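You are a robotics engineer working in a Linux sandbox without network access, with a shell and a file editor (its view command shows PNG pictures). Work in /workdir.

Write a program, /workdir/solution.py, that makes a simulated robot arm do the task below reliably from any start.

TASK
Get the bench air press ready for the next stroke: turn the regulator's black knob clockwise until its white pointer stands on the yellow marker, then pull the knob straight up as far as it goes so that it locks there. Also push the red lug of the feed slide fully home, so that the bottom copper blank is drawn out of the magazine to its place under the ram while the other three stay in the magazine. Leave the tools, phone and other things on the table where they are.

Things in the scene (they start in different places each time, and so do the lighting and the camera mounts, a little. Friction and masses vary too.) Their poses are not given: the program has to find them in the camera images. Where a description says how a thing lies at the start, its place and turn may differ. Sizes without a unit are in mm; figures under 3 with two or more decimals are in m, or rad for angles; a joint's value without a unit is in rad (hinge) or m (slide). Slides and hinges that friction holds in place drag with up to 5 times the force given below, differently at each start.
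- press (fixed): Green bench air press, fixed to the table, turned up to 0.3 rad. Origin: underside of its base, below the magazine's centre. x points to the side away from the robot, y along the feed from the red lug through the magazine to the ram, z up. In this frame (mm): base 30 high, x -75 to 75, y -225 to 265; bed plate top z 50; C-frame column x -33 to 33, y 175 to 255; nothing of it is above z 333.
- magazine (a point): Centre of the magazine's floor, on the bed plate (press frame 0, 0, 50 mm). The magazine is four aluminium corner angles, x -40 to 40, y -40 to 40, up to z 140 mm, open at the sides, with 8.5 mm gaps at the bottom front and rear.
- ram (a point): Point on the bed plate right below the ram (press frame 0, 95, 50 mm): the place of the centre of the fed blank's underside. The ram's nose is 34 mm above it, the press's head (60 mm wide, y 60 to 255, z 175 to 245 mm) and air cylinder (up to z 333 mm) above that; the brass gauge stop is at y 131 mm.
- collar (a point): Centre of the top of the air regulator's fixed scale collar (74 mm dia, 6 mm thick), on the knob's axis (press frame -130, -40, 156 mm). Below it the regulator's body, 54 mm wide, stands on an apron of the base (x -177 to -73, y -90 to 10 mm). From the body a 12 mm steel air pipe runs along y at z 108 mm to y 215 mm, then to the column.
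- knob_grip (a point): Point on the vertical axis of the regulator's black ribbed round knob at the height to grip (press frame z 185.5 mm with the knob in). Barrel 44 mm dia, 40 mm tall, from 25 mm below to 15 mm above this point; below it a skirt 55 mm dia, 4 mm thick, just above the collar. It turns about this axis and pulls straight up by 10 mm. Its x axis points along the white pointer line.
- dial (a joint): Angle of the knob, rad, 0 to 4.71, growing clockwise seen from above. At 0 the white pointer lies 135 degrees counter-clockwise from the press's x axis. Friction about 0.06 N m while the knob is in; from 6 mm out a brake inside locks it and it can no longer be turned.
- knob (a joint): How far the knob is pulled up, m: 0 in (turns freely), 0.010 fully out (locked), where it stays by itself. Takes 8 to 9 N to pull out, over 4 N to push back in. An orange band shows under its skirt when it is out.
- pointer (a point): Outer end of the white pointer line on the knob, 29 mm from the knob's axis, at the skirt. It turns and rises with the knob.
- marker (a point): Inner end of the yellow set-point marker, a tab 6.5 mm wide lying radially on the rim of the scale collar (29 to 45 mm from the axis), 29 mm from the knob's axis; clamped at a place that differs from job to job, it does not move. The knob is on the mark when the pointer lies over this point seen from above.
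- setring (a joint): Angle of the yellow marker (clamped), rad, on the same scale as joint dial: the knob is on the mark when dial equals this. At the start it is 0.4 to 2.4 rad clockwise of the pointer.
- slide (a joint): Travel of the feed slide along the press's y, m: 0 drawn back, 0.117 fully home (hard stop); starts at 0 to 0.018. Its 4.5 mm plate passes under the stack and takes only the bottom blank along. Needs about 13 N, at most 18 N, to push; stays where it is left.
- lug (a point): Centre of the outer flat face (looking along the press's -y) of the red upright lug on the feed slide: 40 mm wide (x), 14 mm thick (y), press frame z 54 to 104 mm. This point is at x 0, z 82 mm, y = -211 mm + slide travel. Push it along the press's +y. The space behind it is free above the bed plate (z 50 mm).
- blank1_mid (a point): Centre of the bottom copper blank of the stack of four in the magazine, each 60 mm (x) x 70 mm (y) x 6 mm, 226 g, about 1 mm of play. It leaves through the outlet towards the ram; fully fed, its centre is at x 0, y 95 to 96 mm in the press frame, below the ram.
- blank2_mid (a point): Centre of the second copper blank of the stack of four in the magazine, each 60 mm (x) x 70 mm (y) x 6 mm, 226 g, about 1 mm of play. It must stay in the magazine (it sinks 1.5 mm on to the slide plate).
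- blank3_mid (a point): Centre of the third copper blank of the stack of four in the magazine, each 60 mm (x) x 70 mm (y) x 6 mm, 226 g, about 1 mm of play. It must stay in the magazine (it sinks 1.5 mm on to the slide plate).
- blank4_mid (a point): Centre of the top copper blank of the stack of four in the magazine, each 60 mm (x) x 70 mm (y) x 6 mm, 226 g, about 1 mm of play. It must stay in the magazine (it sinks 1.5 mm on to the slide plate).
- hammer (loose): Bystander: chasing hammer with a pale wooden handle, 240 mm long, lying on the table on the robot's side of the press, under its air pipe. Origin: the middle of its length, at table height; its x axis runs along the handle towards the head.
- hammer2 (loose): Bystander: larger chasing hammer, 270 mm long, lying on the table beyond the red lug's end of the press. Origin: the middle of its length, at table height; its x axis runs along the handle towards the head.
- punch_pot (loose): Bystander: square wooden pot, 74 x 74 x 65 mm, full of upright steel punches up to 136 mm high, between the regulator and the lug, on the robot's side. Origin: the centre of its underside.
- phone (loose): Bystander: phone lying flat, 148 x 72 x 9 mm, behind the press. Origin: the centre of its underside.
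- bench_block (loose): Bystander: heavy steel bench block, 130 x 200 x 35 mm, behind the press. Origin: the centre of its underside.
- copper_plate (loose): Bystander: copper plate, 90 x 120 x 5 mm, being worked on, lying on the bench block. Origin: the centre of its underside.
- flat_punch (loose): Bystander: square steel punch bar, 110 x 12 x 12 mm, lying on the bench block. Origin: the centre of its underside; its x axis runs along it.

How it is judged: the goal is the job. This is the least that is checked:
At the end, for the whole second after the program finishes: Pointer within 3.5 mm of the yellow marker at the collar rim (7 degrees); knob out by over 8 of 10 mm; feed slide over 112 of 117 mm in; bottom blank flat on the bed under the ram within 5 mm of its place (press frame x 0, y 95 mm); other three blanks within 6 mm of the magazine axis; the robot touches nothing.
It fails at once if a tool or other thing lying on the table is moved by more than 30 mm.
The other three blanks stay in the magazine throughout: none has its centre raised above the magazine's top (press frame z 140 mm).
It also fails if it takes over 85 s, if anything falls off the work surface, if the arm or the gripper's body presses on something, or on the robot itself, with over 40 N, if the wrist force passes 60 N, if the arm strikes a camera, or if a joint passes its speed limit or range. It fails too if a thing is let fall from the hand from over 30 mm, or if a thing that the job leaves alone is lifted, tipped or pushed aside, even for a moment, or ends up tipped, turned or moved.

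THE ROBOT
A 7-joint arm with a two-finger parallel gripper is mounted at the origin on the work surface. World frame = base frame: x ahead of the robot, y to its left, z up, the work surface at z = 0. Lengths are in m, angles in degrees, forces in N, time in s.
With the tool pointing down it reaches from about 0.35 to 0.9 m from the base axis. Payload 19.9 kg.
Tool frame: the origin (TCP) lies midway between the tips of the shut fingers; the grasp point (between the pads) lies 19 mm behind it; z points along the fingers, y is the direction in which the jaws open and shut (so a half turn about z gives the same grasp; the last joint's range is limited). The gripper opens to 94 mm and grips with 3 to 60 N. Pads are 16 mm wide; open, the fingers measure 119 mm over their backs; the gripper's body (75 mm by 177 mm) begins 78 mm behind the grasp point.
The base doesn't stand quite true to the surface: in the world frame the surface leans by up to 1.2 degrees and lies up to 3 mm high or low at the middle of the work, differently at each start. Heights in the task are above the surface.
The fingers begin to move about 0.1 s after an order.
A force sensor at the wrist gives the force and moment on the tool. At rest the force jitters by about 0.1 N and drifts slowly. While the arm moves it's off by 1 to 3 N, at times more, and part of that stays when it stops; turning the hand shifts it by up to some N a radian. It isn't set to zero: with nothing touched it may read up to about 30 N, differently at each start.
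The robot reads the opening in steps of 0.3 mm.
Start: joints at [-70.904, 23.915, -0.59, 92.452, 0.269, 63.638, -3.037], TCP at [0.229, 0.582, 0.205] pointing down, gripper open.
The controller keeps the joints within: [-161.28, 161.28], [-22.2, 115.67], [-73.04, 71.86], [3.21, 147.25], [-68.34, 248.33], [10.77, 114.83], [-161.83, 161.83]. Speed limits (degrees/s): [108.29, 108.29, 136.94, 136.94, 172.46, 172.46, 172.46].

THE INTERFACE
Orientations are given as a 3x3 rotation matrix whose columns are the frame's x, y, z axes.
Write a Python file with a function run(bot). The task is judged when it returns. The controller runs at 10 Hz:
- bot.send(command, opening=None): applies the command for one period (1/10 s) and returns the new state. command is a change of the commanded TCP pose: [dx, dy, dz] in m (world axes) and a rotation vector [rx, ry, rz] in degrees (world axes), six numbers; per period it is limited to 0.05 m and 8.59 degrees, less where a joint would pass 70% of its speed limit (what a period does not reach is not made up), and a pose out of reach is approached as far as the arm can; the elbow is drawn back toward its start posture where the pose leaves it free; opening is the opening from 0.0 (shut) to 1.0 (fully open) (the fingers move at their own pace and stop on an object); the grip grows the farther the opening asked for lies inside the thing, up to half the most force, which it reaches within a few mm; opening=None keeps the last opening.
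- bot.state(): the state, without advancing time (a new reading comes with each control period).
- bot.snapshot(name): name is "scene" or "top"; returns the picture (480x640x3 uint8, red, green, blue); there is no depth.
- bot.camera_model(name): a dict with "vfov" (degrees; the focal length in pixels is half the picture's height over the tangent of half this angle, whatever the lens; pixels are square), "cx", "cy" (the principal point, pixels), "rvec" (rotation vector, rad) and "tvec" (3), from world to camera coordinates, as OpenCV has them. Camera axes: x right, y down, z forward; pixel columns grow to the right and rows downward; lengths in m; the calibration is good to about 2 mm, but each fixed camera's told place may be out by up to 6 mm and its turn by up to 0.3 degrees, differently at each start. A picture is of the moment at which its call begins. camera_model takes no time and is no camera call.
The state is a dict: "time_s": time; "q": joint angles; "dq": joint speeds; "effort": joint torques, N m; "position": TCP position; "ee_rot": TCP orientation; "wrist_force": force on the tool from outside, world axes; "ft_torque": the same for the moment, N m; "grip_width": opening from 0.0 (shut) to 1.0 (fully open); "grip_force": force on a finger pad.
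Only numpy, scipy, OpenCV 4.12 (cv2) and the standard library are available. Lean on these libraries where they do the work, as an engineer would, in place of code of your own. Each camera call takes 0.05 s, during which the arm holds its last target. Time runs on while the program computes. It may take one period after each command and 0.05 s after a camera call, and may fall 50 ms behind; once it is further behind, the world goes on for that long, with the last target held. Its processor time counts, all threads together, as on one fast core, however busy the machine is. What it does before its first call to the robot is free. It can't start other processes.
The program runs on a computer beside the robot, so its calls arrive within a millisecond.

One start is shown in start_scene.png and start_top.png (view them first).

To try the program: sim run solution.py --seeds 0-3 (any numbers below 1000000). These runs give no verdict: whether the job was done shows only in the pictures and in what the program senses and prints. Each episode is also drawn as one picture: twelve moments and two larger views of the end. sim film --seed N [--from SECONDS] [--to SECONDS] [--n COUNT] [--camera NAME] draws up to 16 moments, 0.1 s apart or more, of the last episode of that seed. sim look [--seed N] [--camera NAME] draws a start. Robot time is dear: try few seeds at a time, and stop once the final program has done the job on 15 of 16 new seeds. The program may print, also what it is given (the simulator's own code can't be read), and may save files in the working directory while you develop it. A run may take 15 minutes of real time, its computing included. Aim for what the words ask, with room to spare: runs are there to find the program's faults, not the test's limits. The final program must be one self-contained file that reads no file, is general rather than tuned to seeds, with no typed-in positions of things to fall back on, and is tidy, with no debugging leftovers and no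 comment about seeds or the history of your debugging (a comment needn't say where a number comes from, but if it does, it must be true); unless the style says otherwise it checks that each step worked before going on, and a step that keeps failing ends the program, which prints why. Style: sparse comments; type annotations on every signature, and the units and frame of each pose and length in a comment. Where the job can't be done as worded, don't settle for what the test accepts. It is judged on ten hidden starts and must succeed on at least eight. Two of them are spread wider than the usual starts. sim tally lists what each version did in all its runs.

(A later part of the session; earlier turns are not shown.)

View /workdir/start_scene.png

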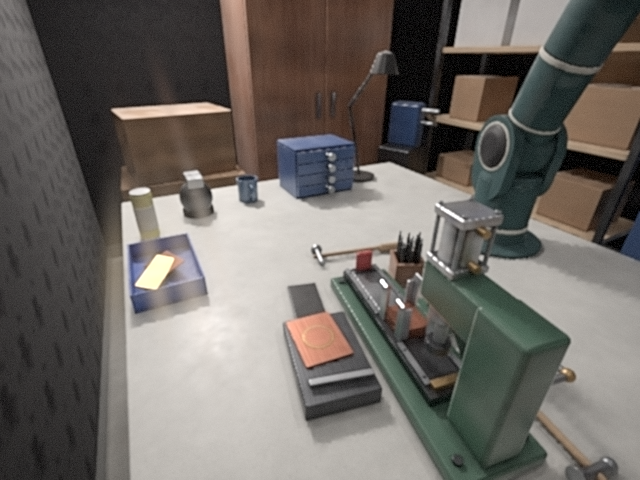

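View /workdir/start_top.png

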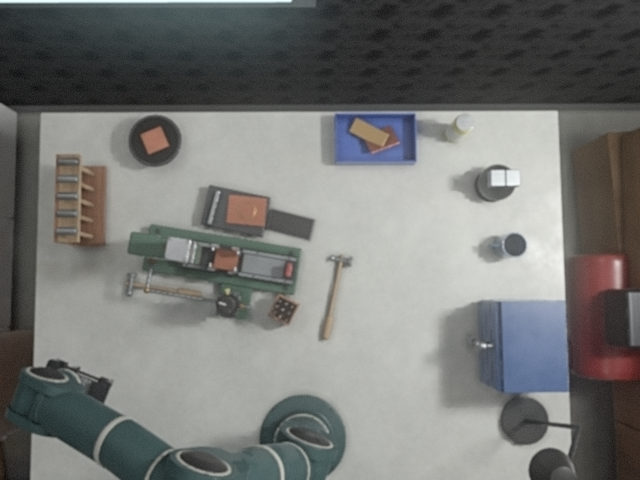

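```bash
cd /workdir; cat > mot.py <<'E'

UP = np.array([0.0, 0.0, 1.0])
class Arm:
    def __init__(self, bot):
        self.bot = bot; self.state = bot.state(); self.log = False; self.zero = np.zeros(3); self.tz=np.zeros(3)
        self.cmd = self.position.copy()
    @property
    def position(self): return np.array(self.state["position"])
    @property
    def yaw(self):
        r = self.state["ee_rot"]; return np.arctan2(r[1][1], r[0][1])
    @property
    def force(self): return self.state["wrist_force"] - self.zero
    @property
    def gap(self): return self.state["grip_width"] * .094
    def step(self, shift=(0,0,0), turn=0.0, gap=None):
        self.state = self.bot.send([*shift, 0, 0, np.degrees(turn)], None if gap is None else gap / .094)
        self.cmd = self.cmd + shift
        if self.log: self.show()
    def show(self, tag=''):
        s=self.state
        print(tag,'%.1f'%s['time_s'], np.round(self.position*1e3,1), np.round((self.cmd-self.position)*1e3,1), 'y%.1f'%np.degrees(self.yaw), 'F',np.round(self.force,1), np.round(s['ft_torque']-self.tz,2), 'g%.1f %.1f'%(self.gap*1e3,s['grip_force']))
    def wait(self, n, gap=None):
        for _ in range(n): self.step(gap=gap)
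    def tare(self):
        self.wait(2); self.zero = np.array(self.state["wrist_force"]); self.tz=np.array(self.state['ft_torque'])
    def move(self, goal, yaw=None, gap=None, speed=.3):
        shift = goal - self.position; turn = 0 if yaw is None else yaw - self.yaw
        n = int(max(3, np.ceil(15*np.linalg.norm(shift)/speed), np.ceil(15*abs(turn)/1.3)))
        t = np.linspace(0,1,n+1)
        for s in np.diff(t*t*(3-2*t)): self.step(shift*s, turn*s, gap)
        self.show('mv'); self.wait(2); self.show('mv'); print(np.round(self.state['q']), np.round(self.state['ee_rot'][:,2],4))

def close(arm):
    arm.tare(); arm.log=True
    ax = heading(arm.yaw); gap = arm.gap
    for i in range(60):
        f = arm.force @ ax
        if abs(f) < 3: gap = max(gap-.002, .034)
        arm.step(ax*np.clip(f*1e-4,-.001,.001), gap=gap)
        if gap<=.034 and abs(f)<1: break
    arm.log=False

def run(bot):
    import pickle
    np.set_printoptions(suppress=True, linewidth=200)
    cam = Camera(bot,'top'); sc=Camera(bot,'scene'); ims=[cam.picture()]; sims=[sc.picture()]; P = find_press(cam, ims[0]); arm = Arm(bot)
    top = P.to_world(KNOB_TOP); print(top, bot.state()['time_s'])
    arm.move(np.array([*arm.position[:2], .40]))
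    arm.move(np.array([*top[:2], .40]), -.7, gap=0)
    arm.move(top+.012*UP); arm.tare(); arm.log=True
    while arm.force[2]<3 and arm.position[2]>top[2]-.01: arm.step(-.001*UP)
    arm.wait(2); arm.log=False
    top[2]=arm.position[2]
    arm.move(top+.015*UP); arm.log=True; arm.wait(8,.085); arm.log=False
    arm.move(top-.032*UP); close(arm); g=arm.position
    arm.wait(4,.07); arm.move(g, .87); close(arm)
    turns=[]
    for k in range(4):
        if k:
            arm.move(g+.06*UP,.87); arm.move(g, gap=.058); close(arm)
        arm.log=k<2; y0=arm.yaw
        for i in range(8): arm.step(np.clip(arm.force*2e-5,-.0005,.0005), -np.radians(30/8))
        arm.wait(3); arm.log=False; turns.append(arm.yaw-y0); g=arm.position
        arm.wait(3,.07); arm.move(g+.06*UP); arm.move(P.to_world(np.array([-.03,-.25,.23])), P.yaw)
        ims.append(cam.picture()); sims.append(sc.picture())
    P.origin = P.origin + np.array([*g[:2],top[2]]) - P.to_world(KNOB_TOP); print(P)
    arm.move(P.to_world(np.array([0,-.24,.2])), P.yaw, 0); arm.move(P.to_world(np.array([0,-.24,.068]))); arm.tare(); arm.log=True
    ax=heading(P.yaw+np.pi/2)
    for i in range(120):
        y=(arm.position-P.origin)@ax; print('%.1f'%(y*1e3),end=' ')
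        if -arm.force@ax>30 or y>-.09: break
        arm.step(ax*(.003 if y<-.118 else .0007))
    arm.wait(2);arm.log=False
    arm.move(arm.position-.02*ax); arm.move(arm.position+.17*UP);arm.move(P.to_world(np.array([-.03,-.3,.23])), P.yaw)
    ims.append(cam.picture()); sims.append(sc.picture())
    pickle.dump(dict(top=dict(m=bot.camera_model('top'),im=ims),scene=dict(m=bot.camera_model('scene'),im=sims),turns=turns),open('/workdir/data/exp.pkl','wb'))
E
cat vis.py mot.py > exp.py; sim run exp.py --seeds 0 > log.txt; wc log.txt; head -c 29000 log.txt
```

```text
  282  5094 27707 log.txt
seed 0: ran (57.18 s, 0.08 s of it while the program computed)
  peaks (forces smoothed over 0.04 s; joint_speed as a share of its limit): {'wrist_N': 37.24, 'joint_speed': 0.4}
  printed:
    -0.49317994713783264
    [0.44438562 0.10299736 0.2005    ] 0.6
    mv 1.6 [228.9 581.8 402.8] [-0.1 -0.2 -2.8] y68.5 F [ 2.7  6.  -9.4] [ 0.27 -0.16 -0.  ] g94.0 0.0
    mv 1.8 [228.7 581.4 399.5] [0.1 0.2 0.5] y68.5 F [ 2.8  5.7 -9.6] [ 0.26 -0.14  0.01] g94.0 0.0
    [-71.  18.  -0.  76.   0.  86.  -3.] [-0.0002 -0.0008 -1.    ]
    mv 4.5 [444.5 102.9 400.5] [-0.1  0.3  0. ] y-40.2 F [ 4.3  2.8 -9.3] [-0.03 -0.07 -0.04] g0.5 0.0
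    mv 4.7 [444.3 103.7 400.5] [ 0.2 -0.5  0.1] y-40.0 F [ 4.   2.8 -9.1] [-0.04 -0.09 -0.06] g0.5 0.0
    [-33.  -2.  16.  99.   0.  83. -58.] [-0.0002  0.     -1.    ]
    mv 5.7 [443.7 102.5 211. ] [ 0.8 -0.   1.5] y-40.1 F [ 4.1  2.4 -8.6] [-0.04 -0.09 -0.06] g0.5 0.0
    mv 5.9 [444.8 102.7 213.1] [-0.3 -0.2 -0.6] y-40.1 F [ 4.3  2.3 -8.8] [-0.03 -0.1  -0.05] g0.5 0.0
    [-26.   6.  10. 115.  -1.  59. -56.] [ 0.0006  0.0003 -1.    ]
     6.2 [444.7 102.6 211.9] [-0.2 -0.1 -0.4] y-40.1 F [-0.1 -0.3  0. ] [-0.01  0.02 -0.  ] g0.5 0.0
     6.3 [444.6 102.5 210.6] [-0.1 -0.  -0.1] y-40.1 F [-0.4 -0.6 -0.2] [-0.    0.02 -0.  ] g0.5 0.0
     6.4 [444.5 102.5 209.5] [ 0. -0.  0.] y-40.1 F [-0.2 -0.4 -0.4] [0.   0.01 0.  ] g0.5 0.0
     6.5 [444.5 102.5 208.5] [0.  0.  0.1] y-40.1 F [-0.3 -0.2 -0.2] [-0.01  0.02 -0.02] g0.5 0.0
     6.6 [444.5 102.5 207.4] [ 0.  -0.   0.1] y-40.1 F [-0.2 -0.5 -0.1] [-0. -0.  0.] g0.5 0.0
     6.7 [444.5 102.5 206.4] [ 0.  -0.   0.1] y-40.1 F [ 0.3 -0.2  0.1] [-0.    0.01 -0.  ] g0.5 0.0
     6.8 [444.5 102.5 205.5] [ 0.  -0.   0.1] y-40.1 F [-0.2 -0.3  0. ] [ 0.    0.02 -0.02] g0.5 0.0
     6.9 [444.8 102.6 204.8] [-0.3 -0.1 -0.3] y-40.1 F [-3.1 -0.9 16.4] [-0.15  0.73  0.01] g0.5 7.9
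     7.0 [444.7 102.6 204.9] [-0.2 -0.1 -0.4] y-40.1 F [-2.1 -0.2  7.2] [-0.05  0.47 -0.01] g0.5 3.6
     7.1 [444.7 102.6 204.9] [-0.2 -0.1 -0.4] y-40.1 F [-2.  -0.4  6.7] [-0.07  0.46 -0.  ] g0.5 3.4
    mv 7.4 [444.4 103.  220.4] [-0.2 -0.1 -0.8] y-40.1 F [-0.2 -0.1  0.4] [-0.01  0.02  0.01] g0.5 0.0
    mv 7.6 [444.2 102.9 219.6] [-0.  -0.  -0.1] y-40.1 F [-0.1 -0.3 -0.3] [-0.02  0.01  0.  ] g0.5 0.0
    [-21.   5.   5. 115.  -1.  60. -57.] [ 0.0001  0.0001 -1.    ]
     7.7 [444.1 102.9 219.4] [0.1 0.  0.2] y-40.1 F [-0.1 -0.3 -0.2] [-0. -0.  0.] g0.5 0.0
     7.8 [444.1 102.9 219.4] [0.1 0.  0.2] y-40.1 F [ 0.2 -0.  -0.2] [-0.01  0.01  0.  ] g5.5 0.0
     7.9 [444.1 102.9 219.4] [0.1 0.  0.1] y-40.1 F [-0.1 -0.1 -0.3] [0.02 0.   0.  ] g13.2 0.0
     8.0 [444.2 102.9 219.5] [0.  0.  0.1] y-40.1 F [ 0.  -0.1 -0.2] [-0.    0.01  0.  ] g21.1 0.0
     8.1 [444.2 102.9 219.5] [0. 0. 0.] y-40.1 F [ 0.2  0.1 -0. ] [-0.    0.01 -0.01] g29.0 0.0
     8.2 [444.2 102.9 219.5] [ 0. -0.  0.] y-40.1 F [ 0.1 -0.3 -0.2] [-0.01  0.01  0.  ] g37.0 0.0
     8.3 [444.2 102.9 219.6] [-0. -0. -0.] y-40.1 F [ 0.2 -0.2 -0.4] [-0.01  0.02  0.01] g44.9 0.0
     8.4 [444.2 102.9 219.6] [-0. -0. -0.] y-40.1 F [ 0.  -0.4 -0.3] [-0.03  0.01 -0.02] g53.2 0.0
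    mv 8.7 [443.6 102.8 170.9] [0.8 0.2 2. ] y-40.1 F [-0.  -1.1  0.2] [ 0.02  0.   -0.01] g77.0 0.0
    mv 8.9 [444.4 103.  173. ] [-0.1 -0.  -0.1] y-40.1 F [-0.1 -0.5 -0.1] [-0.01  0.02 -0.  ] g84.9 0.0
    [-19.   9.   2. 118.  -0.  54. -57.] [-0.0004 -0.0001 -1.    ]
     9.2 [444.6 103.1 173.4] [-0.2 -0.1 -0.4] y-40.1 F [ 0.1 -0.3 -0.2] [ 0.01  0.   -0.02] g84.9 0.0
     9.3 [444.5 103.  173.2] [-0.1 -0.  -0.3] y-40.1 F [ 0.1 -0.3 -0.1] [ 0.02 -0.02 -0.03] g83.3 0.0
     9.4 [444.5 103.  173.1] [-0.1 -0.  -0.1] y-40.1 F [ 0.3 -0.2 -0. ] [-0.01 -0.01 -0.01] g81.4 0.0
     9.5 [444.5 102.9 173. ] [-0.  -0.  -0.1] y-40.1 F [-0.1 -0.2 -0.2] [ 0.   -0.02 -0.02] g79.2 0.0
     9.6 [444.5 102.9 172.9] [-0. -0. -0.] y-40.1 F [ 0.2 -0.2  0.1] [ 0.01 -0.01 -0.01] g77.3 0.0
     9.7 [444.5 102.9 172.9] [0. 0. 0.] y-40.1 F [ 0.1 -0.2  0.1] [-0.   -0.02 -0.03] g75.4 0.0
     9.8 [444.5 102.9 172.9] [-0.  0.  0.] y-40.1 F [ 0.2  0.  -0.2] [-0.02 -0.01 -0.01] g73.2 0.0
     9.9 [444.5 102.9 172.9] [ 0. -0.  0.] y-40.1 F [ 0.1 -0.  -0.1] [-0.   -0.02 -0.  ] g71.2 0.0
     10.0 [444.5 102.9 172.9] [ 0. -0.  0.] y-40.1 F [ 0.3 -0.2 -0. ] [-0.01  0.   -0.02] g69.3 0.0
     10.1 [444.5 102.9 172.9] [-0. -0.  0.] y-40.1 F [ 0.1 -0.3  0.1] [-0.01 -0.01 -0.02] g67.4 0.0
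     10.2 [444.6 102.8 172.9] [-0. -0. -0.] y-40.1 F [ 0.1 -0.3  0. ] [ 0.01 -0.02 -0.02] g65.2 0.0
     10.3 [444.6 102.8 172.9] [-0. -0. -0.] y-40.1 F [ 0.2 -0.3  0.1] [ 0.01 -0.02 -0.02] g63.3 0.0
     10.4 [444.6 102.8 172.9] [-0.  0. -0.] y-40.1 F [ 0.1 -0.1 -0. ] [ 0.01 -0.01 -0.02] g61.4 0.0
     10.5 [444.6 102.8 172.9] [-0.  0. -0.] y-40.1 F [ 0.2 -0.1  0.1] [ 0.01 -0.03 -0.02] g59.2 0.0
     10.6 [444.6 102.8 172.9] [-0.  0. -0.] y-40.1 F [ 0.5 -0.1  0.3] [ 0.01 -0.02 -0.01] g57.3 0.0
     10.7 [444.7 102.8 172.9] [-0. -0. -0.] y-40.1 F [ 0.4 -0.1 -0. ] [ 0.   -0.03 -0.02] g55.4 0.0
     10.8 [444.7 102.7 172.9] [-0. -0. -0.] y-40.1 F [ 0.1 -0.1 -0.1] [-0.01 -0.04 -0.  ] g53.2 0.0
     10.9 [444.7 102.7 172.9] [-0. -0. -0.] y-40.1 F [ 0.2 -0.   0.2] [-0.    0.   -0.03] g51.2 0.0
     11.0 [444.7 102.7 172.9] [-0. -0. -0.] y-40.1 F [ 0.4 -0.1 -0.2] [-0.01 -0.01 -0.01] g49.3 0.0
     11.1 [444.7 102.7 172.9] [ 0. -0.  0.] y-40.1 F [ 0.2 -0.4  0.1] [ 0.   -0.02 -0.03] g47.4 0.0
     11.2 [444.8 102.7 172.9] [ 0. -0. -0.] y-40.1 F [ 0.2 -0.1  0. ] [ 0.01 -0.   -0.01] g45.2 0.0
     11.3 [445.1 102.5 173. ] [-0.3  0.2 -0.1] y-40.1 F [ 1.8 -1.4  1.2] [-0.23 -0.38 -0.03] g43.6 29.3
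     11.4 [445.1 102.4 173. ] [-0.1  0.  -0.1] y-40.1 F [ 0.  -0.8  2.5] [-0.04  0.07 -0.03] g43.6 30.0
     11.5 [445.1 102.5 173. ] [-0.1  0.  -0.1] y-40.1 F [ 0.2 -0.9  2.5] [-0.14  0.02 -0.02] g43.6 30.0
     11.6 [445.1 102.5 173. ] [-0.  -0.  -0.1] y-40.1 F [-0.3 -0.8  3.4] [-0.07  0.16 -0.03] g43.6 30.0
     11.7 [445.1 102.5 173. ] [-0.  -0.1 -0.1] y-40.1 F [-0.4 -0.8  3.8] [-0.07  0.21 -0.03] g43.6 30.0
    mv 14.0 [445.2 102.4 173.1] [0. 0. 0.] y49.9 F [-0.7  2.9  0.3] [ 0.25 -0.12  0.  ] g69.9 0.0
    mv 14.2 [445.2 102.4 173.1] [ 0. -0.  0.] y49.8 F [-0.5  2.8 -0.1] [ 0.26 -0.14  0.01] g69.9 0.0
    [-10.   9.  -7. 117.   1.  54.  32.] [-0.     -0.0001 -1.    ]
     14.5 [445.2 102.5 173.2] [ 0. -0. -0.] y49.8 F [-0.2  0.2  0.2] [0.03 0.02 0.02] g69.9 0.0
     14.6 [445.2 102.5 173.2] [ 0. -0. -0.] y49.8 F [-0.1  0.3  0.4] [0.02 0.02 0.02] g68.2 0.0
     14.7 [445.3 102.5 173.2] [ 0. -0. -0.] y49.8 F [-0.1 -0.1  0.4] [0.02 0.01 0.02] g66.3 0.0
     14.8 [445.2 102.4 173.2] [ 0. -0. -0.] y49.8 F [-0.3 -0.1  0.1] [ 0.02  0.01 -0.01] g64.1 0.0
     14.9 [445.2 102.4 173.2] [-0. -0. -0.] y49.8 F [-0.4 -0.1  0.2] [0.02 0.02 0.01] g62.2 0.0
     15.0 [445.2 102.4 173.2] [-0. -0. -0.] y49.8 F [-0.2 -0.   0.1] [0.   0.03 0.01] g60.3 0.0
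     15.1 [445.2 102.4 173.2] [ 0. -0. -0.] y49.8 F [0.  0.2 0.2] [0.03 0.01 0.02] g58.1 0.0
     15.2 [445.2 102.4 173.2] [-0.  0. -0.] y49.8 F [-0.3 -0.1  0.1] [0.01 0.02 0.01] g56.2 0.0
     15.3 [445.2 102.4 173.2] [-0. -0. -0.] y49.8 F [-0.1 -0.   0.1] [0.01 0.02 0.  ] g54.3 0.0
     15.4 [445.2 102.4 173.2] [-0. -0. -0.] y49.8 F [-0.2  0.   0.2] [0.02 0.01 0.  ] g52.3 0.0
     15.5 [445.2 102.4 173.2] [-0. -0. -0.] y49.8 F [ 0.  -0.2  0.1] [ 0.01 -0.    0.01] g50.1 0.0
     15.6 [445.2 102.4 173.2] [-0. -0. -0.] y49.8 F [-0.2 -0.4  0.4] [0.02 0.03 0.  ] g48.2 0.0
     15.7 [444.9 102.  173.2] [0.2 0.3 0. ] y49.8 F [-3.4 -3.3  4.2] [-0.8   0.77  0.01] g46.3 2.2
     15.8 [444.4 101.3 173.1] [0.5 0.6 0. ] y49.8 F [-4.6 -4.1  5.5] [-1.01  1.08  0.01] g44.4 3.0
     15.9 [444.2 101.1 173.2] [ 0.2  0.4 -0. ] y49.8 F [-1.5 -1.1  1.9] [-0.24  0.34 -0.01] g44.1 4.0
     16.0 [444.2 101.2 173.2] [ 0.1  0.2 -0. ] y49.8 F [-2.  -2.1  2.8] [-0.53  0.5  -0.  ] g43.8 4.3
     16.1 [444.2 101.1 173.2] [-0. -0. -0.] y49.8 F [-0.4 -0.6  1.3] [-0.14  0.13 -0.01] g43.6 30.0
     16.2 [444.2 101.1 173.2] [-0.1 -0.1 -0. ] y49.8 F [-0.8 -1.   1.2] [-0.23  0.15 -0.04] g43.6 30.0
     16.3 [444.2 101.1 173.2] [-0.2 -0.2 -0. ] y49.8 F [ 0.3 -0.2  0.1] [ 0.03 -0.09 -0.01] g43.6 30.0
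     16.4 [444.2 101.1 173.2] [-0.1 -0.1 -0. ] y49.8 F [-0.  -0.2  0.3] [ 0.01 -0.1  -0.04] g43.6 30.0
     16.5 [444.1 101.1 173.2] [-0.1 -0.1 -0. ] y46.1 F [0.4 0.1 0.5] [ 0.03 -0.07  0.17] g43.6 30.0
     16.6 [444.1 101.1 173.2] [-0.1 -0.1 -0. ] y42.2 F [ 0.  -0.7  0.4] [-0.03 -0.06  0.15] g43.6 30.0
     16.7 [444.1 101.1 173.2] [-0.1 -0.2 -0. ] y38.5 F [0.  0.1 0. ] [-0.02 -0.04  0.14] g43.6 30.0
     16.8 [444.1 101.1 173.2] [-0.1 -0.1 -0. ] y34.7 F [ 0.9 -0.3  0.7] [-0.06 -0.01  0.16] g43.6 30.0
     16.9 [444.1 101.1 173.2] [-0.1 -0.1  0. ] y31.0 F [ 1.4 -0.4  0.4] [-0.07  0.01  0.16] g43.6 30.0
     17.0 [444.1 101.1 173.2] [-0.  -0.2  0. ] y27.2 F [ 0.2 -0.9  0.6] [-0.08  0.11  0.17] g43.6 30.0
     17.1 [444.1 101.1 173.2] [-0.  -0.2  0. ] y23.5 F [ 1.  -0.4  0.9] [-0.05  0.09  0.15] g43.6 30.0
     17.2 [444.1 101.1 173.2] [ 0.  -0.2  0. ] y19.7 F [ 0.7 -1.3 -0.1] [-0.05  0.16  0.15] g43.6 30.0
     17.3 [444.1 101.1 173.2] [ 0.  -0.2  0. ] y19.8 F [ 0.2 -0.9 -0.1] [-0.08  0.09 -0.09] g43.6 30.0
     17.4 [444.1 101.1 173.2] [ 0.  -0.1  0. ] y20.0 F [ 0.3 -0.2 -0.3] [ 0.09  0.07 -0.16] g43.6 30.0
     17.5 [444.1 101.1 173.2] [ 0.  -0.1  0. ] y19.9 F [ 0.4  0.3 -0.9] [ 0.21  0.08 -0.15] g43.6 30.0
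    mv 18.1 [444.4 101.2 234.9] [-0.5 -0.1 -1.8] y19.9 F [-0.1 -1.1 -0.1] [-0.09 -0.   -0.  ] g69.9 0.0
    mv 18.3 [443.9 101.1 232.8] [0.1 0.1 0.3] y19.8 F [ 1.2 -0.9  0. ] [-0.09  0.01 -0.02] g69.9 0.0
    [-16.   5.  -1. 114.   0.  62.   3.] [ 0.0001 -0.0001 -1.    ]
    mv 19.5 [ 477.1 -128.7  230.2] [0.1 1.5 0.1] y-17.6 F [ 0.9 -1.5  0.3] [-0.15  0.06 -0.01] g69.9 0.0
    mv 19.7 [ 477.2 -126.4  230.3] [-0.  -0.8  0. ] y-17.3 F [ 1.1 -1.8 -0.1] [-0.17  0.06 -0.03] g69.9 0.0
    [  3.   9.  10. 109.  -2.  62.  -4.] [-0.0002  0.0002 -1.    ]
    mv 21.7 [443.7 101.3 233.3] [ 0.3 -1.  -0.1] y50.0 F [-0.4 -0.5  0.1] [0.02 0.   0.02] g69.9 0.0
    mv 21.9 [444.1  99.8 233.2] [-0.1  0.5  0. ] y49.7 F [-0.1 -0.   0.3] [ 0.    0.01 -0.01] g69.9 0.0
    [-10.   5.  -7. 113.   1.  62.  32.] [-0.     -0.0002 -1.    ]
    mv 22.3 [443.2 101.  171.2] [0.8 0.6 2. ] y49.7 F [0.2 0.7 0.3] [ 0.01 -0.    0.  ] g58.1 0.0
    mv 22.5 [444.2 101.5 173.6] [-0.3  0.1 -0.4] y49.7 F [-0.1  0.1  0.5] [0.02 0.   0.01] g58.1 0.0
    [-11.   9.  -6. 117.   1.  54.  32.] [ 0.0002 -0.     -1.    ]
     22.8 [444.2 101.6 173.6] [-0.2 -0.  -0.4] y49.8 F [ 0.1 -0.  -0.1] [0.01 0.02 0.02] g58.1 0.0
     22.9 [444.1 101.6 173.5] [-0.1 -0.  -0.2] y49.8 F [ 0.1 -0.1  0. ] [0.01 0.01 0.03] g56.5 0.0
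     23.0 [444.  101.6 173.3] [-0.  -0.  -0.1] y49.8 F [ 0.  -0.2  0. ] [0.01 0.01 0.  ] g54.5 0.0
     23.1 [444.  101.6 173.2] [-0. -0. -0.] y49.8 F [0.  0.1 0. ] [0.01 0.01 0.01] g52.3 0.0
     23.2 [444.  101.6 173.2] [-0. -0. -0.] y49.8 F [-0.  -0.1  0.2] [0.01 0.01 0.01] g50.4 0.0
     23.3 [444.  101.6 173.2] [ 0. -0.  0.] y49.8 F [ 0.1 -0.1  0.1] [ 0.01  0.01 -0.02] g48.5 0.0
     23.4 [444.  101.6 173.2] [ 0. -0.  0.] y49.8 F [ 0.1 -0.1  0.2] [0.01 0.01 0.02] g46.3 0.0
     23.5 [444.  101.5 173.2] [0. 0. 0.] y49.8 F [-1.  -1.4  1.5] [-0.35  0.32 -0.01] g44.4 0.9
     23.6 [443.9 101.4 173.2] [ 0.  0. -0.] y49.8 F [0.  0.  0.7] [ 0.07 -0.01  0.01] g43.6 30.0
     23.7 [443.9 101.4 173.2] [ 0.  0. -0.] y49.8 F [-0.6 -0.8  1.6] [-0.07  0.15  0.01] g43.6 30.0
     23.8 [443.9 101.4 173.2] [-0. -0. -0.] y49.8 F [0.1 0.  0.8] [ 0.12 -0.03  0.  ] g43.6 30.0
     23.9 [443.9 101.4 173.2] [-0.  -0.1 -0. ] y49.8 F [-0.1 -0.1  1.1] [0.04 0.04 0.02] g43.6 30.0
     24.0 [443.9 101.4 173.2] [-0.1 -0.1 -0. ] y49.8 F [-0.2 -0.1  0.9] [ 0.11 -0.03 -0.  ] g43.6 30.0
     24.1 [443.9 101.4 173.2] [-0.1 -0.1 -0. ] y46.0 F [0.2 0.9 0.2] [ 0.17 -0.07  0.16] g43.6 30.0
     24.2 [443.9 101.4 173.2] [-0.1 -0.1 -0. ] y42.1 F [0.5 0.  0.6] [ 0.09 -0.05  0.16] g43.6 30.0
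     24.3 [443.9 101.5 173.2] [-0.1 -0.1 -0. ] y38.4 F [ 1.1 -0.  -0.1] [ 0.11 -0.09  0.16] g43.6 30.0
     24.4 [443.9 101.5 173.2] [-0.  -0.1 -0. ] y34.6 F [0.5 0.  0.2] [ 0.08 -0.04  0.15] g43.6 30.0
     24.5 [443.9 101.5 173.2] [-0.  -0.1 -0. ] y30.9 F [ 0.7 -0.9  0.1] [ 0.11 -0.06  0.15] g43.6 30.0
     24.6 [443.9 101.5 173.2] [-0.  -0.1  0. ] y27.1 F [ 0.9 -0.1  0.9] [ 0.14 -0.05  0.14] g43.6 30.0
     24.7 [443.9 101.5 173.2] [-0.  -0.1  0. ] y23.4 F [ 0.6 -0.1 -0.5] [ 0.14 -0.07  0.15] g43.6 30.0
     24.8 [443.9 101.5 173.2] [-0.  -0.1  0. ] y19.6 F [ 0.4 -0.   0.4] [ 0.13 -0.02  0.14] g43.6 30.0
     24.9 [443.9 101.5 173.2] [-0.  -0.1  0. ] y19.7 F [ 1.3 -0.2 -0.2] [ 0.09 -0.1  -0.08] g43.6 30.0
     25.0 [443.9 101.5 173.2] [-0.  -0.1  0. ] y19.9 F [ 1.2  0.4 -0.4] [ 0.27 -0.11 -0.16] g43.6 30.0
     25.1 [443.9 101.5 173.2] [-0.  -0.1  0. ] y19.8 F [ 1.4  0.5 -0.7] [ 0.33 -0.12 -0.15] g43.6 30.0
    mv 25.8 [444.6 101.7 235.4] [-0.6 -0.1 -2.1] y19.8 F [ 0.1 -1.2 -0.6] [-0.08  0.    0.01] g69.9 0.0
    mv 26.0 [443.8 101.5 232.8] [0.2 0.1 0.5] y19.8 F [ 0.7 -0.9 -0.1] [-0.09  0.01 -0.  ] g69.9 0.0
    [-15.   5.  -1. 114.   0.  62.   3.] [-0.0004 -0.0002 -1.    ]
    mv 27.2 [ 477.2 -128.7  230.3] [0.1 1.5 0.1] y-17.6 F [ 0.5 -2.   0.3] [-0.19  0.04 -0.01] g69.9 0.0
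    mv 27.4 [ 477.4 -126.4  230.4] [-0.  -0.8  0. ] y-17.3 F [ 1.2 -2.1  0.1] [-0.2   0.07 -0.01] g69.9 0.0
    [  3.   9.  10. 109.  -2.  62.  -4.] [-0.0002  0.0002 -1.    ]
    mv 29.4 [443.6 101.7 233.3] [ 0.3 -1.  -0. ] y50.0 F [-0.3 -0.7  0.4] [-0.01  0.02  0.02] g69.9 0.0
    mv 29.6 [444.  100.2 233.3] [-0.1  0.5  0. ] y49.7 F [-0.1 -0.2 -0.1] [0.   0.01 0.01] g69.9 0.0
    [-10.   5.  -7. 113.   1.  62.  32.] [-0.     -0.0003 -1.    ]
    mv 30.0 [443.  101.4 171.3] [0.8 0.6 2. ] y49.7 F [ 0.1  0.  -0.6] [ 0.01 -0.    0.02] g58.1 0.0
    mv 30.2 [444.1 101.9 173.7] [-0.3  0.1 -0.4] y49.7 F [ 0.1 -0.3  0.3] [0.02 0.01 0.02] g58.1 0.0
    [-11.   9.  -6. 117.   1.  54.  32.] [ 0.0002 -0.     -1.    ]
     30.5 [444.1 102.  173.7] [-0.2 -0.  -0.4] y49.8 F [ 0.  -0.  -0.2] [-0.02 -0.   -0.01] g58.1 0.0
     30.6 [444.  102.  173.5] [-0.1 -0.  -0.2] y49.8 F [ 0.  -0.3  0.1] [-0.01 -0.01 -0.03] g56.5 0.0
     30.7 [443.9 102.  173.4] [-0.  -0.  -0.1] y49.8 F [-0.2  0.1 -0.1] [-0.01 -0.01 -0.02] g54.5 0.0
     30.8 [443.9 102.  173.3] [-0. -0. -0.] y49.8 F [-0.2 -0.1 -0.3] [-0.    0.02 -0.02] g52.3 0.0
     30.9 [443.8 102.  173.3] [ 0. -0. -0.] y49.8 F [-0.1 -0.1  0. ] [-0.01  0.04 -0.02] g50.4 0.0
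     31.0 [443.8 102.  173.3] [ 0. -0.  0.] y49.8 F [-0.2 -0.2  0.1] [-0.   -0.01 -0.02] g48.5 0.0
     31.1 [443.8 101.9 173.3] [0. 0. 0.] y49.8 F [-0.2  0.   0.3] [-0.    0.02 -0.01] g46.3 0.0
     31.2 [443.7 101.8 173.3] [0.1 0.1 0. ] y49.8 F [-2.1 -2.3  2.8] [-0.58  0.53 -0.  ] g44.4 1.6
     31.3 [443.6 101.6 173.3] [ 0.  0. -0.] y49.8 F [-0.1  0.3  0.5] [ 0.12 -0.08 -0.  ] g43.6 30.0
     31.4 [443.6 101.7 173.3] [ 0.  0. -0.] y49.8 F [-1.  -0.8  1.6] [-0.15  0.2  -0.02] g43.6 30.0
     31.5 [443.6 101.6 173.3] [-0.1 -0.1 -0. ] y49.8 F [-0.   0.3  0.6] [ 0.12 -0.03 -0.01] g43.6 30.0
     31.6 [443.6 101.7 173.3] [-0.1 -0.1 -0. ] y49.8 F [-0.4 -0.4  1.2] [-0.02  0.06 -0.01] g43.6 30.0
     31.7 [443.6 101.6 173.3] [-0.1 -0.1 -0. ] y49.8 F [0.2 0.4 0.7] [ 0.16 -0.08 -0.01] g43.6 30.0
     31.8 [443.6 101.7 173.3] [-0.1 -0.1 -0. ] y49.8 F [-0.2 -0.2  1.4] [ 0.07  0.01 -0.02] g43.6 30.0
    mv 33.6 [444.6 102.1 235.5] [-0.6 -0.1 -2.1] y19.8 F [ 1.4 -1.  -0.6] [-0.11  0.01 -0.03] g69.9 0.0
    mv 33.8 [443.8 101.9 232.9] [0.2 0.1 0.5] y19.8 F [ 1.1 -1.  -0.1] [-0.12  0.   -0.03] g69.9 0.0
    [-16.   5.  -1. 114.   0.  62.   3.] [-0.0004 -0.0002 -1.    ]
    mv 35.0 [ 477.3 -128.7  230.4] [0.1 1.5 0.1] y-17.6 F [ 0.7 -2.  -0.6] [-0.19  0.05 -0.02] g69.9 0.0
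    mv 35.2 [ 477.4 -126.4  230.4] [-0.  -0.8  0. ] y-17.3 F [ 0.7 -1.8 -0.1] [-0.2   0.05 -0.03] g69.9 0.0
    [  3.   9.  10. 109.  -2.  62.  -4.] [-0.0002  0.0002 -1.    ]
    mv 37.2 [443.5 102.1 233.4] [ 0.3 -1.1 -0. ] y50.0 F [ 0.1 -1.1 -0.1] [-0.02 -0.01 -0.02] g69.9 0.0
    mv 37.4 [443.8 100.5 233.3] [-0.1  0.5  0. ] y49.7 F [ 0.1 -0.3 -0. ] [-0.03  0.01 -0.01] g69.9 0.0
    [-10.   5.  -7. 113.   1.  62.  32.] [-0.     -0.0002 -1.    ]
    mv 37.8 [442.9 101.7 171.3] [0.8 0.6 2. ] y49.7 F [-0.4  0.1  0.2] [-0.01  0.03 -0.02] g58.1 0.0
    mv 38.0 [444.  102.3 173.7] [-0.3  0.1 -0.4] y49.7 F [0.2 0.2 0. ] [-0.02  0.01 -0.  ] g58.1 0.0
    [-11.   9.  -6. 117.   1.  54.  32.] [ 0.0002 -0.     -1.    ]
     38.3 [443.9 102.4 173.8] [-0.2 -0.  -0.4] y49.8 F [ 0.1  0.2 -0.6] [-0.01 -0.02  0.02] g58.1 0.0
     38.4 [443.9 102.4 173.6] [-0.1 -0.  -0.3] y49.8 F [-0.1 -0.1 -0.2] [ 0.02 -0.02 -0.01] g56.5 0.0
     38.5 [443.8 102.4 173.5] [-0.  -0.  -0.1] y49.8 F [ 0.1  0.  -0.3] [ 0.01 -0.03 -0.01] g54.5 0.0
     38.6 [443.7 102.4 173.4] [-0. -0. -0.] y49.8 F [-0.1  0.3 -0.4] [-0.01 -0.01  0.01] g52.3 0.0
     38.7 [443.7 102.4 173.3] [ 0. -0. -0.] y49.8 F [ 0.1  0.1 -0.4] [ 0.01 -0.03 -0.  ] g50.4 0.0
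     38.8 [443.8 102.4 173.3] [-0. -0.  0.] y49.8 F [ 0.1  0.2 -0.3] [ 0.   -0.01 -0.02] g48.5 0.0
     38.9 [443.8 102.4 173.3] [ 0. -0.  0.] y49.8 F [ 0.1  0.1 -0.2] [ 0.   -0.03 -0.  ] g46.3 0.0
     39.0 [443.5 102.1 173.3] [0.2 0.3 0. ] y49.7 F [-3.7 -3.6  4.1] [-0.87  0.84  0.01] g44.4 2.5
     39.1 [443.4 101.9 173.4] [ 0.1  0.1 -0. ] y49.7 F [-0.4  0.3  0.7] [ 0.09 -0.02 -0.02] g43.6 30.0
     39.2 [443.4 101.9 173.4] [ 0.   0.1 -0. ] y49.8 F [-2.  -1.3  2.3] [-0.32  0.4  -0.02] g43.6 30.0
     39.3 [443.4 101.9 173.4] [-0.1 -0.1 -0. ] y49.8 F [-0.4  0.4  0.9] [ 0.05 -0.01 -0.02] g43.6 30.0
     39.4 [443.4 101.9 173.4] [-0.1 -0.1 -0. ] y49.8 F [-0.8 -0.5  1.6] [-0.09  0.12 -0.01] g43.6 30.0
     39.5 [443.3 101.9 173.4] [-0.1 -0.1 -0. ] y49.8 F [-0.2  0.5  1. ] [ 0.13 -0.11 -0.02] g43.6 30.0
     39.6 [443.4 101.9 173.4] [-0.1 -0.1 -0. ] y49.8 F [-0.2  0.4  1.3] [ 0.06 -0.03 -0.02] g43.6 30.0
    mv 41.4 [444.5 102.4 235.6] [-0.5 -0.1 -2.1] y19.8 F [ 0.8 -0.9 -1. ] [-0.08 -0.03 -0.02] g69.9 0.0
    mv 41.6 [443.8 102.3 233.1] [0.3 0.1 0.5] y19.8 F [ 0.8 -0.6 -0.7] [-0.08 -0.02 -0.  ] g69.9 0.0
    [-16.   5.  -1. 114.   0.  62.   3.] [-0.0005 -0.0002 -1.    ]
    mv 42.8 [ 477.3 -128.7  230.4] [0.1 1.5 0.1] y-17.6 F [ 1.3 -1.4 -0.2] [-0.16  0.05 -0.03] g69.9 0.0
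    mv 43.0 [ 477.4 -126.4  230.5] [-0.  -0.8  0. ] y-17.3 F [ 1.  -1.8 -0.2] [-0.2   0.03 -0.04] g69.9 0.0
    [  3.   9.  10. 109.  -2.  62.  -4.] [-0.0002  0.0002 -1.    ]
    Press(origin=array([0.57968217, 0.10144985, 0.00442014]), yaw=np.float64(-0.30317388476873497))
    mv 43.9 [ 508.9 -128.   203.2] [-0.9 -0.4  1.3] y-17.4 F [ 0.6 -1.6  0.1] [-0.2   0.06 -0.02] g57.3 0.0
    mv 44.1 [ 507.8 -128.4  204.3] [ 0.2 -0.   0.2] y-17.5 F [ 1. -2. -0.] [-0.19  0.01 -0.03] g41.4 0.0
    [  4.  14.   8. 107.  -2.  59.  -5.] [-0.0008 -0.     -1.    ]
    mv 44.8 [ 507.1 -127.5   71.1] [ 1.1 -0.2  1.5] y-17.5 F [ 1.  -1.9 -0.3] [-0.22  0.02 -0.03] g0.5 0.0
    mv 45.0 [ 508.6 -127.8   73.5] [-0.4  0.1 -0.9] y-17.5 F [ 1.5 -1.8 -0. ] [-0.2   0.02 -0.01] g0.5 0.0
    [  7.  24.   5. 113.  -3.  43.  -4.] [ 0.0009 -0.0002 -1.    ]
    -239.9  45.3 [ 509.3 -125.    73.1] [-0.2  0.3 -0.5] y-17.5 F [-0.6  0.6 -0.5] [-0.01  0.02 -0.01] g0.5 0.0
    -237.1  45.4 [ 510.2 -121.7   72.9] [-0.2 -0.2 -0.3] y-17.5 F [-0.1  0.4  0.1] [ 0.    0.03 -0.  ] g0.5 0.0
    -233.7  45.5 [ 511.1 -118.6   72.7] [-0.2 -0.4 -0.1] y-17.4 F [-0.4 -0.4 -0.1] [-0.02  0.02 -0.  ] g0.5 0.0
    -230.5  45.6 [ 511.9 -115.8   72.6] [-0.1 -0.4 -0. ] y-17.4 F [-0.   0.4 -0.3] [0.   0.01 0.  ] g0.5 0.0
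    -227.5  45.7 [ 512.8 -113.    72.6] [-0.1 -0.3  0. ] y-17.5 F [-0.5  0.3  0.3] [ 0.01  0.03 -0.  ] g0.5 0.0
    -224.6  45.8 [ 513.7 -110.1   72.6] [-0.1 -0.3  0. ] y-17.5 F [-0.1 -0.1  0.6] [0.   0.02 0.  ] g0.5 0.0
    -221.6  45.9 [ 514.6 -107.3   72.6] [-0.1 -0.3  0. ] y-17.5 F [ 0.  -0.2 -0.2] [-0.02  0.03 -0.  ] g0.5 0.0
    -218.7  46.0 [ 515.5 -104.5   72.6] [-0.1 -0.3  0. ] y-17.5 F [ 0.  -0.  -0.1] [-0.    0.01  0.01] g0.5 0.0
    -215.7  46.1 [ 516.3 -101.6   72.6] [-0.1 -0.2  0. ] y-17.5 F [-0.6  0.  -0.1] [0.01 0.02 0.  ] g0.5 0.0
    -212.7  46.2 [517.3 -98.7  72.6] [-0.1 -0.2  0. ] y-17.5 F [ 0.1 -0.2 -0.1] [-0.02  0.03  0.01] g0.5 0.0
    -209.7  46.3 [518.1 -95.9  72.6] [-0.1 -0.2  0. ] y-17.5 F [-0.  -0.1 -0.5] [0.01 0.02 0.  ] g0.5 0.0
    -206.7  46.4 [519.  -93.2  72.6] [-0.  -0.1 -0. ] y-17.5 F [-0.9 -1.5  0.6] [-0.51  0.25  0.04] g0.5 1.3
    -203.8  46.5 [519.8 -90.5  72.6] [ 0.1  0.1 -0. ] y-17.5 F [-2.  -2.2  1.1] [-0.56  0.41  0.04] g0.5 1.5
    -201.1  46.6 [520.7 -87.6  72.6] [ 0.1  0.1 -0. ] y-17.5 F [-1.9 -2.9  3. ] [-0.56  0.54  0.05] g0.5 1.5
    -198.1  46.7 [521.5 -84.8  72.6] [ 0.1  0.1 -0. ] y-17.5 F [-4.3 -4.2  4.3] [-1.03  0.88  0.06] g0.5 2.9
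    -195.1  46.8 [522.3 -82.   72.6] [ 0.2  0.2 -0. ] y-17.5 F [-4.8 -4.2  5.3] [-0.98  0.96  0.08] g0.5 2.8
    -192.2  46.9 [523.2 -79.2  72.7] [ 0.2  0.2 -0.1] y-17.5 F [-3.9 -4.1  4.7] [-0.99  0.93  0.09] g0.5 2.8
    -189.2  47.0 [524.1 -76.3  72.6] [ 0.2  0.2 -0. ] y-17.5 F [-4.3 -4.   4.3] [-0.97  0.94  0.07] g0.5 2.8
    -186.3  47.1 [525.  -73.5  72.6] [ 0.3  0.2 -0. ] y-17.5 F [-4.4 -4.1  5.1] [-0.96  0.94  0.1 ] g0.5 2.8
    -183.3  47.2 [525.9 -70.6  72.6] [ 0.3  0.2 -0. ] y-17.5 F [-4.1 -4.5  4. ] [-0.98  0.95  0.06] g0.5 2.8
    -180.3  47.3 [526.8 -67.7  72.6] [ 0.3  0.2 -0. ] y-17.5 F [-4.1 -4.2  4.6] [-0.96  0.95  0.08] g0.5 2.8
    -177.3  47.4 [527.6 -64.9  72.6] [ 0.3  0.2 -0. ] y-17.5 F [-4.  -3.9  4.6] [-0.96  0.97  0.07] g0.5 2.8
    -174.3  47.5 [528.5 -62.   72.6] [ 0.3  0.2 -0. ] y-17.5 F [-4.4 -4.4  4.1] [-0.95  0.96  0.08] g0.5 2.8
    -171.3  47.6 [529.4 -59.1  72.6] [ 0.3  0.2 -0. ] y-17.5 F [-4.3 -4.4  4.3] [-0.93  0.95  0.08] g0.5 2.8
    -168.3  47.7 [530.3 -56.2  72.6] [0.3 0.2 0. ] y-17.5 F [-4.5 -4.2  4.2] [-0.96  0.95  0.08] g0.5 2.8
    -165.2  47.8 [531.2 -53.4  72.6] [0.3 0.2 0. ] y-17.5 F [-4.3 -4.2  4.2] [-0.93  0.95  0.08] g0.5 2.8
    -162.3  47.9 [532.1 -50.5  72.6] [0.3 0.2 0. ] y-17.5 F [-3.5 -3.4  3.6] [-0.83  0.89  0.08] g0.5 2.5
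    -159.2  48.0 [533.  -47.6  72.6] [0.3 0.1 0. ] y-17.5 F [-4.3 -3.6  4.1] [-0.88  0.94  0.1 ] g0.5 2.6
    -156.2  48.1 [533.9 -44.7  72.6] [0.3 0.1 0. ] y-17.5 F [-3.8 -3.9  3.3] [-0.87  0.93  0.09] g0.5 2.6
    -153.2  48.2 [534.8 -41.9  72.6] [0.3 0.1 0. ] y-17.5 F [-3.7 -3.9  3.8] [-0.87  0.93  0.08] g0.5 2.6
    -150.2  48.3 [535.6 -39.   72.6] [0.3 0.1 0. ] y-17.5 F [-4.2 -3.9  4.1] [-0.85  0.92  0.08] g0.5 2.6
    -147.2  48.4 [536.5 -36.1  72.5] [0.4 0.1 0. ] y-17.5 F [-3.7 -3.3  3.7] [-0.82  0.91  0.09] g0.5 2.5
    -144.2  48.5 [537.4 -33.3  72.5] [0.4 0.1 0.1] y-17.5 F [-4.4 -3.9  4.1] [-0.84  0.91  0.09] g0.5 2.5
    -141.2  48.6 [538.3 -30.4  72.5] [0.4 0.1 0.1] y-17.5 F [-4.1 -4.5  3.8] [-0.85  0.91  0.09] g0.5 2.5
    -138.2  48.7 [539.2 -27.5  72.5] [0.4 0.1 0.1] y-17.5 F [-4.1 -4.   3.7] [-0.85  0.93  0.09] g0.5 2.5
    -135.2  48.8 [540.1 -24.6  72.5] [0.4 0.1 0.1] y-17.5 F [-4.4 -3.4  3.5] [-0.83  0.93  0.08] g0.5 2.5
    -132.2  48.9 [541.  -21.8  72.5] [0.4 0.1 0.1] y-17.5 F [-4.1 -3.8  3.6] [-0.82  0.93  0.09] g0.5 2.5
    -129.2  49.0 [541.9 -18.9  72.5] [0.4 0.1 0.1] y-17.5 F [-3.6 -4.6  3.9] [-0.79  0.92  0.08] g0.5 2.5
    -126.2  49.1 [542.8 -16.   72.5] [0.4 0.  0.1] y-17.5 F [-3.8 -3.5  3.2] [-0.71  0.9   0.09] g0.5 2.2
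    -123.1  49.2 [543.7 -13.1  72.5] [0.4 0.  0.1] y-17.5 F [-4.3 -2.6  3.2] [-0.74  0.86  0.08] g0.5 2.2
    -120.1  49.3 [544.6 -10.2  72.5] [0.4 0.  0.1] y-17.5 F [-3.5 -2.9  3.9] [-0.73  0.88  0.07] g0.5 2.2
    -117.1  49.4 [544.9  -9.3  72.5] [ 0.3 -0.3  0.1] y-17.4 F [-3.9 -3.1  2.8] [-0.68  0.86  0.06] g0.5 2.1
    -116.1  49.5 [545.   -8.9  72.5] [0.3 0.  0.1] y-17.5 F [-3.9 -3.1  2.5] [-0.65  0.91  0.09] g0.5 2.1
    -115.7  49.6 [545.2  -8.4  72.5] [0.4 0.1 0.1] y-17.5 F [-4.3 -2.3  2.9] [-0.66  0.94  0.08] g0.5 2.1
    -115.1  49.7 [545.4  -7.7  72.5] [0.4 0.1 0.1] y-17.5 F [-4.2 -3.2  3.1] [-0.64  0.95  0.08] g0.5 2.1
    -114.4  49.8 [545.6  -7.   72.5] [0.4 0.1 0.1] y-17.5 F [-4.3 -3.   2.9] [-0.64  1.    0.08] g0.5 2.1
    -113.7  49.9 [545.8  -6.4  72.5] [0.4 0.2 0.1] y-17.5 F [-4.2 -2.8  2.5] [-0.66  0.91  0.08] g0.5 2.1
    -113.0  50.0 [546.   -5.7  72.5] [0.4 0.2 0.1] y-17.5 F [-4.1 -2.9  2.7] [-0.67  0.97  0.08] g0.5 2.1
    -112.3  50.1 [546.2  -5.   72.5] [0.4 0.2 0.1] y-17.5 F [-4.  -2.5  2.8] [-0.65  0.97  0.08] g0.5 2.1
    -111.6  50.2 [546.5  -4.4  72.5] [0.4 0.1 0.1] y-17.5 F [-4.2 -2.7  2.3] [-0.69  0.92  0.08] g0.5 2.1
    -110.9  50.3 [546.7  -3.7  72.5] [0.4 0.2 0.1] y-17.5 F [-3.9 -2.9  2.2] [-0.65  0.91  0.08] g0.5 2.1
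    -110.2  50.4 [546.9  -3.   72.5] [0.4 0.2 0.1] y-17.5 F [-4.  -2.7  2.7] [-0.65  0.94  0.07] g0.5 2.1
    -109.5  50.5 [547.1  -2.4  72.5] [0.4 0.1 0.1] y-17.5 F [-4.6 -3.   3. ] [-0.64  0.97  0.09] g0.5 2.1
    -108.8  50.6 [547.3  -1.7  72.5] [0.4 0.2 0.1] y-17.5 F [-4.2 -2.6  2.7] [-0.67  0.91  0.07] g0.5 2.1
    -108.1  50.7 [547.5  -1.   72.5] [0.4 0.2 0.1] y-17.5 F [-4.2 -2.6  2.8] [-0.66  0.93  0.08] g0.5 2.1
    -107.4  50.8 [547.7  -0.4  72.5] [0.4 0.1 0.1] y-17.5 F [-4.5 -2.8  2.9] [-0.64  0.95  0.08] g0.5 2.1
    -106.7  50.9 [547.9   0.3  72.5] [0.4 0.1 0.1] y-17.5 F [-4.9 -2.9  2.8] [-0.63  0.99  0.07] g0.5 2.1
    -106.0  51.0 [548.1   1.   72.5] [0.4 0.1 0.1] y-17.5 F [-4.3 -2.8  3. ] [-0.65  0.98  0.09] g0.5 2.1
    -105.3  51.1 [548.3   1.7  72.5] [0.4 0.1 0.1] y-17.5 F [-4.6 -2.8  2.6] [-0.63  0.99  0.11] g0.5 2.1
    -104.6  51.2 [548.6   2.3  72.5] [0.4 0.1 0.1] y-17.5 F [-4.  -3.1  2.4] [-0.66  0.92  0.06] g0.5 2.1
    -103.9  51.3 [548.8   3.   72.5] [0.4 0.2 0.1] y-17.5 F [-4.2 -2.8  3.1] [-0.65  0.95  0.09] g0.5 2.1
    -103.2  51.4 [549.    3.7  72.5] [0.4 0.1 0.1] y-17.5 F [-4.6 -3.   2.9] [-0.64  0.96  0.07] g0.5 2.1
    -102.5  51.5 [549.2   4.3  72.5] [0.4 0.2 0.1] y-17.5 F [-5.6 -5.6  3.8] [-1.34  1.26  0.11] g0.5 3.9
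    -101.8  51.6 [549.2   4.3  72.5] [0.6 0.8 0.1] y-17.5 F [-7.2 -8.9  5.9] [-1.98  1.61  0.17] g0.5 5.5
    -101.8  51.7 [549.1   4.4  72.5] [0.8 1.4 0.1] y-17.5 F [ -9.  -12.4   8.1] [-2.68  1.97  0.18] g0.5 7.4
    -101.8  51.8 [549.1   4.4  72.5] [1.  2.1 0.1] y-17.5 F [-10.5 -15.8   9.7] [-3.41  2.35  0.23] g0.5 9.2
    -101.8  51.9 [549.2   4.4  72.5] [1.2 2.7 0.1] y-17.6 F [-12.5 -19.1  11.4] [-4.14  2.74  0.23] g0.5 11.1
    -101.7  52.0 [549.1   4.4  72.5] [1.4 3.4 0.1] y-17.6 F [-13.7 -22.5  13.7] [-4.85  3.09  0.25] g0.5 13.0
    -101.7  52.1 [549.1   4.4  72.5] [1.7 4.  0.1] y-17.6 F [-15.4 -25.8  15.2] [-5.58  3.49  0.28] g0.5 14.8
    -101.7  52.2 [549.1   4.5  72.5] [1.9 4.7 0.1] y-17.7 F [-17.5 -29.3  16.8] [-6.29  3.86  0.32] g0.5 16.7
    -101.7  52.3 [549.1   4.4  72.5] [1.9 4.7 0.1] y-17.7 F [-16.3 -26.9  15.8] [-5.7   3.62  0.28] g0.5 15.2
     52.4 [549.1   4.4  72.5] [1.9 4.7 0.1] y-17.7 F [-16.2 -26.5  15.7] [-5.71  3.6   0.28] g0.5 15.2
    mv 52.7 [545.  -10.5  72.6] [ 0.   0.6 -0. ] y-17.5 F [ 0.   0.6 -0.1] [0.01 0.02 0.01] g0.5 0.0
    mv 52.9 [545.2  -9.7  72.6] [-0.1 -0.3 -0. ] y-17.5 F [-0.1  0.2  0. ] [-0.    0.03  0.01] g0.5 0.0
    [ -1.  25.  -1. 110.   1.  44. -20.] [ 0.0002  0.0003 -1.    ]
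    mv 53.8 [545.7  -9.6 244.6] [-0.6 -0.4 -2. ] y-17.4 F [-0.3  0.6 -0.6] [-0.    0.02  0.01] g0.5 0.0
    mv 54.0 [544.7  -9.8 241.8] [ 0.3 -0.1  0.8] y-17.4 F [-0.1  0.5 -0.4] [ 0.01  0.03 -0.  ] g0.5 0.0
    [ -1.  14.  -1. 102.   0.  65. -20.] [-0.001 -0.    -1.   ]
    mv 55.0 [ 460.8 -177.6  235. ] [1.  1.5 0.2] y-17.5 F [-0.2  0.7  0.2] [ 0.02 -0.01  0.01] g0.5 0.0
    mv 55.2 [ 462.1 -175.3  235.1] [-0.3 -0.7  0.1] y-17.3 F [ 0.   0.5 -0. ] [0.   0.02 0.  ] g0.5 0.0
    [ 13.   9.   4. 109.  -1.  63.   1.] [-0.0001  0.0002 -1.    ]
seed 0 drawn, picture: /workdir/pics/film_9_0.png
1 run
```

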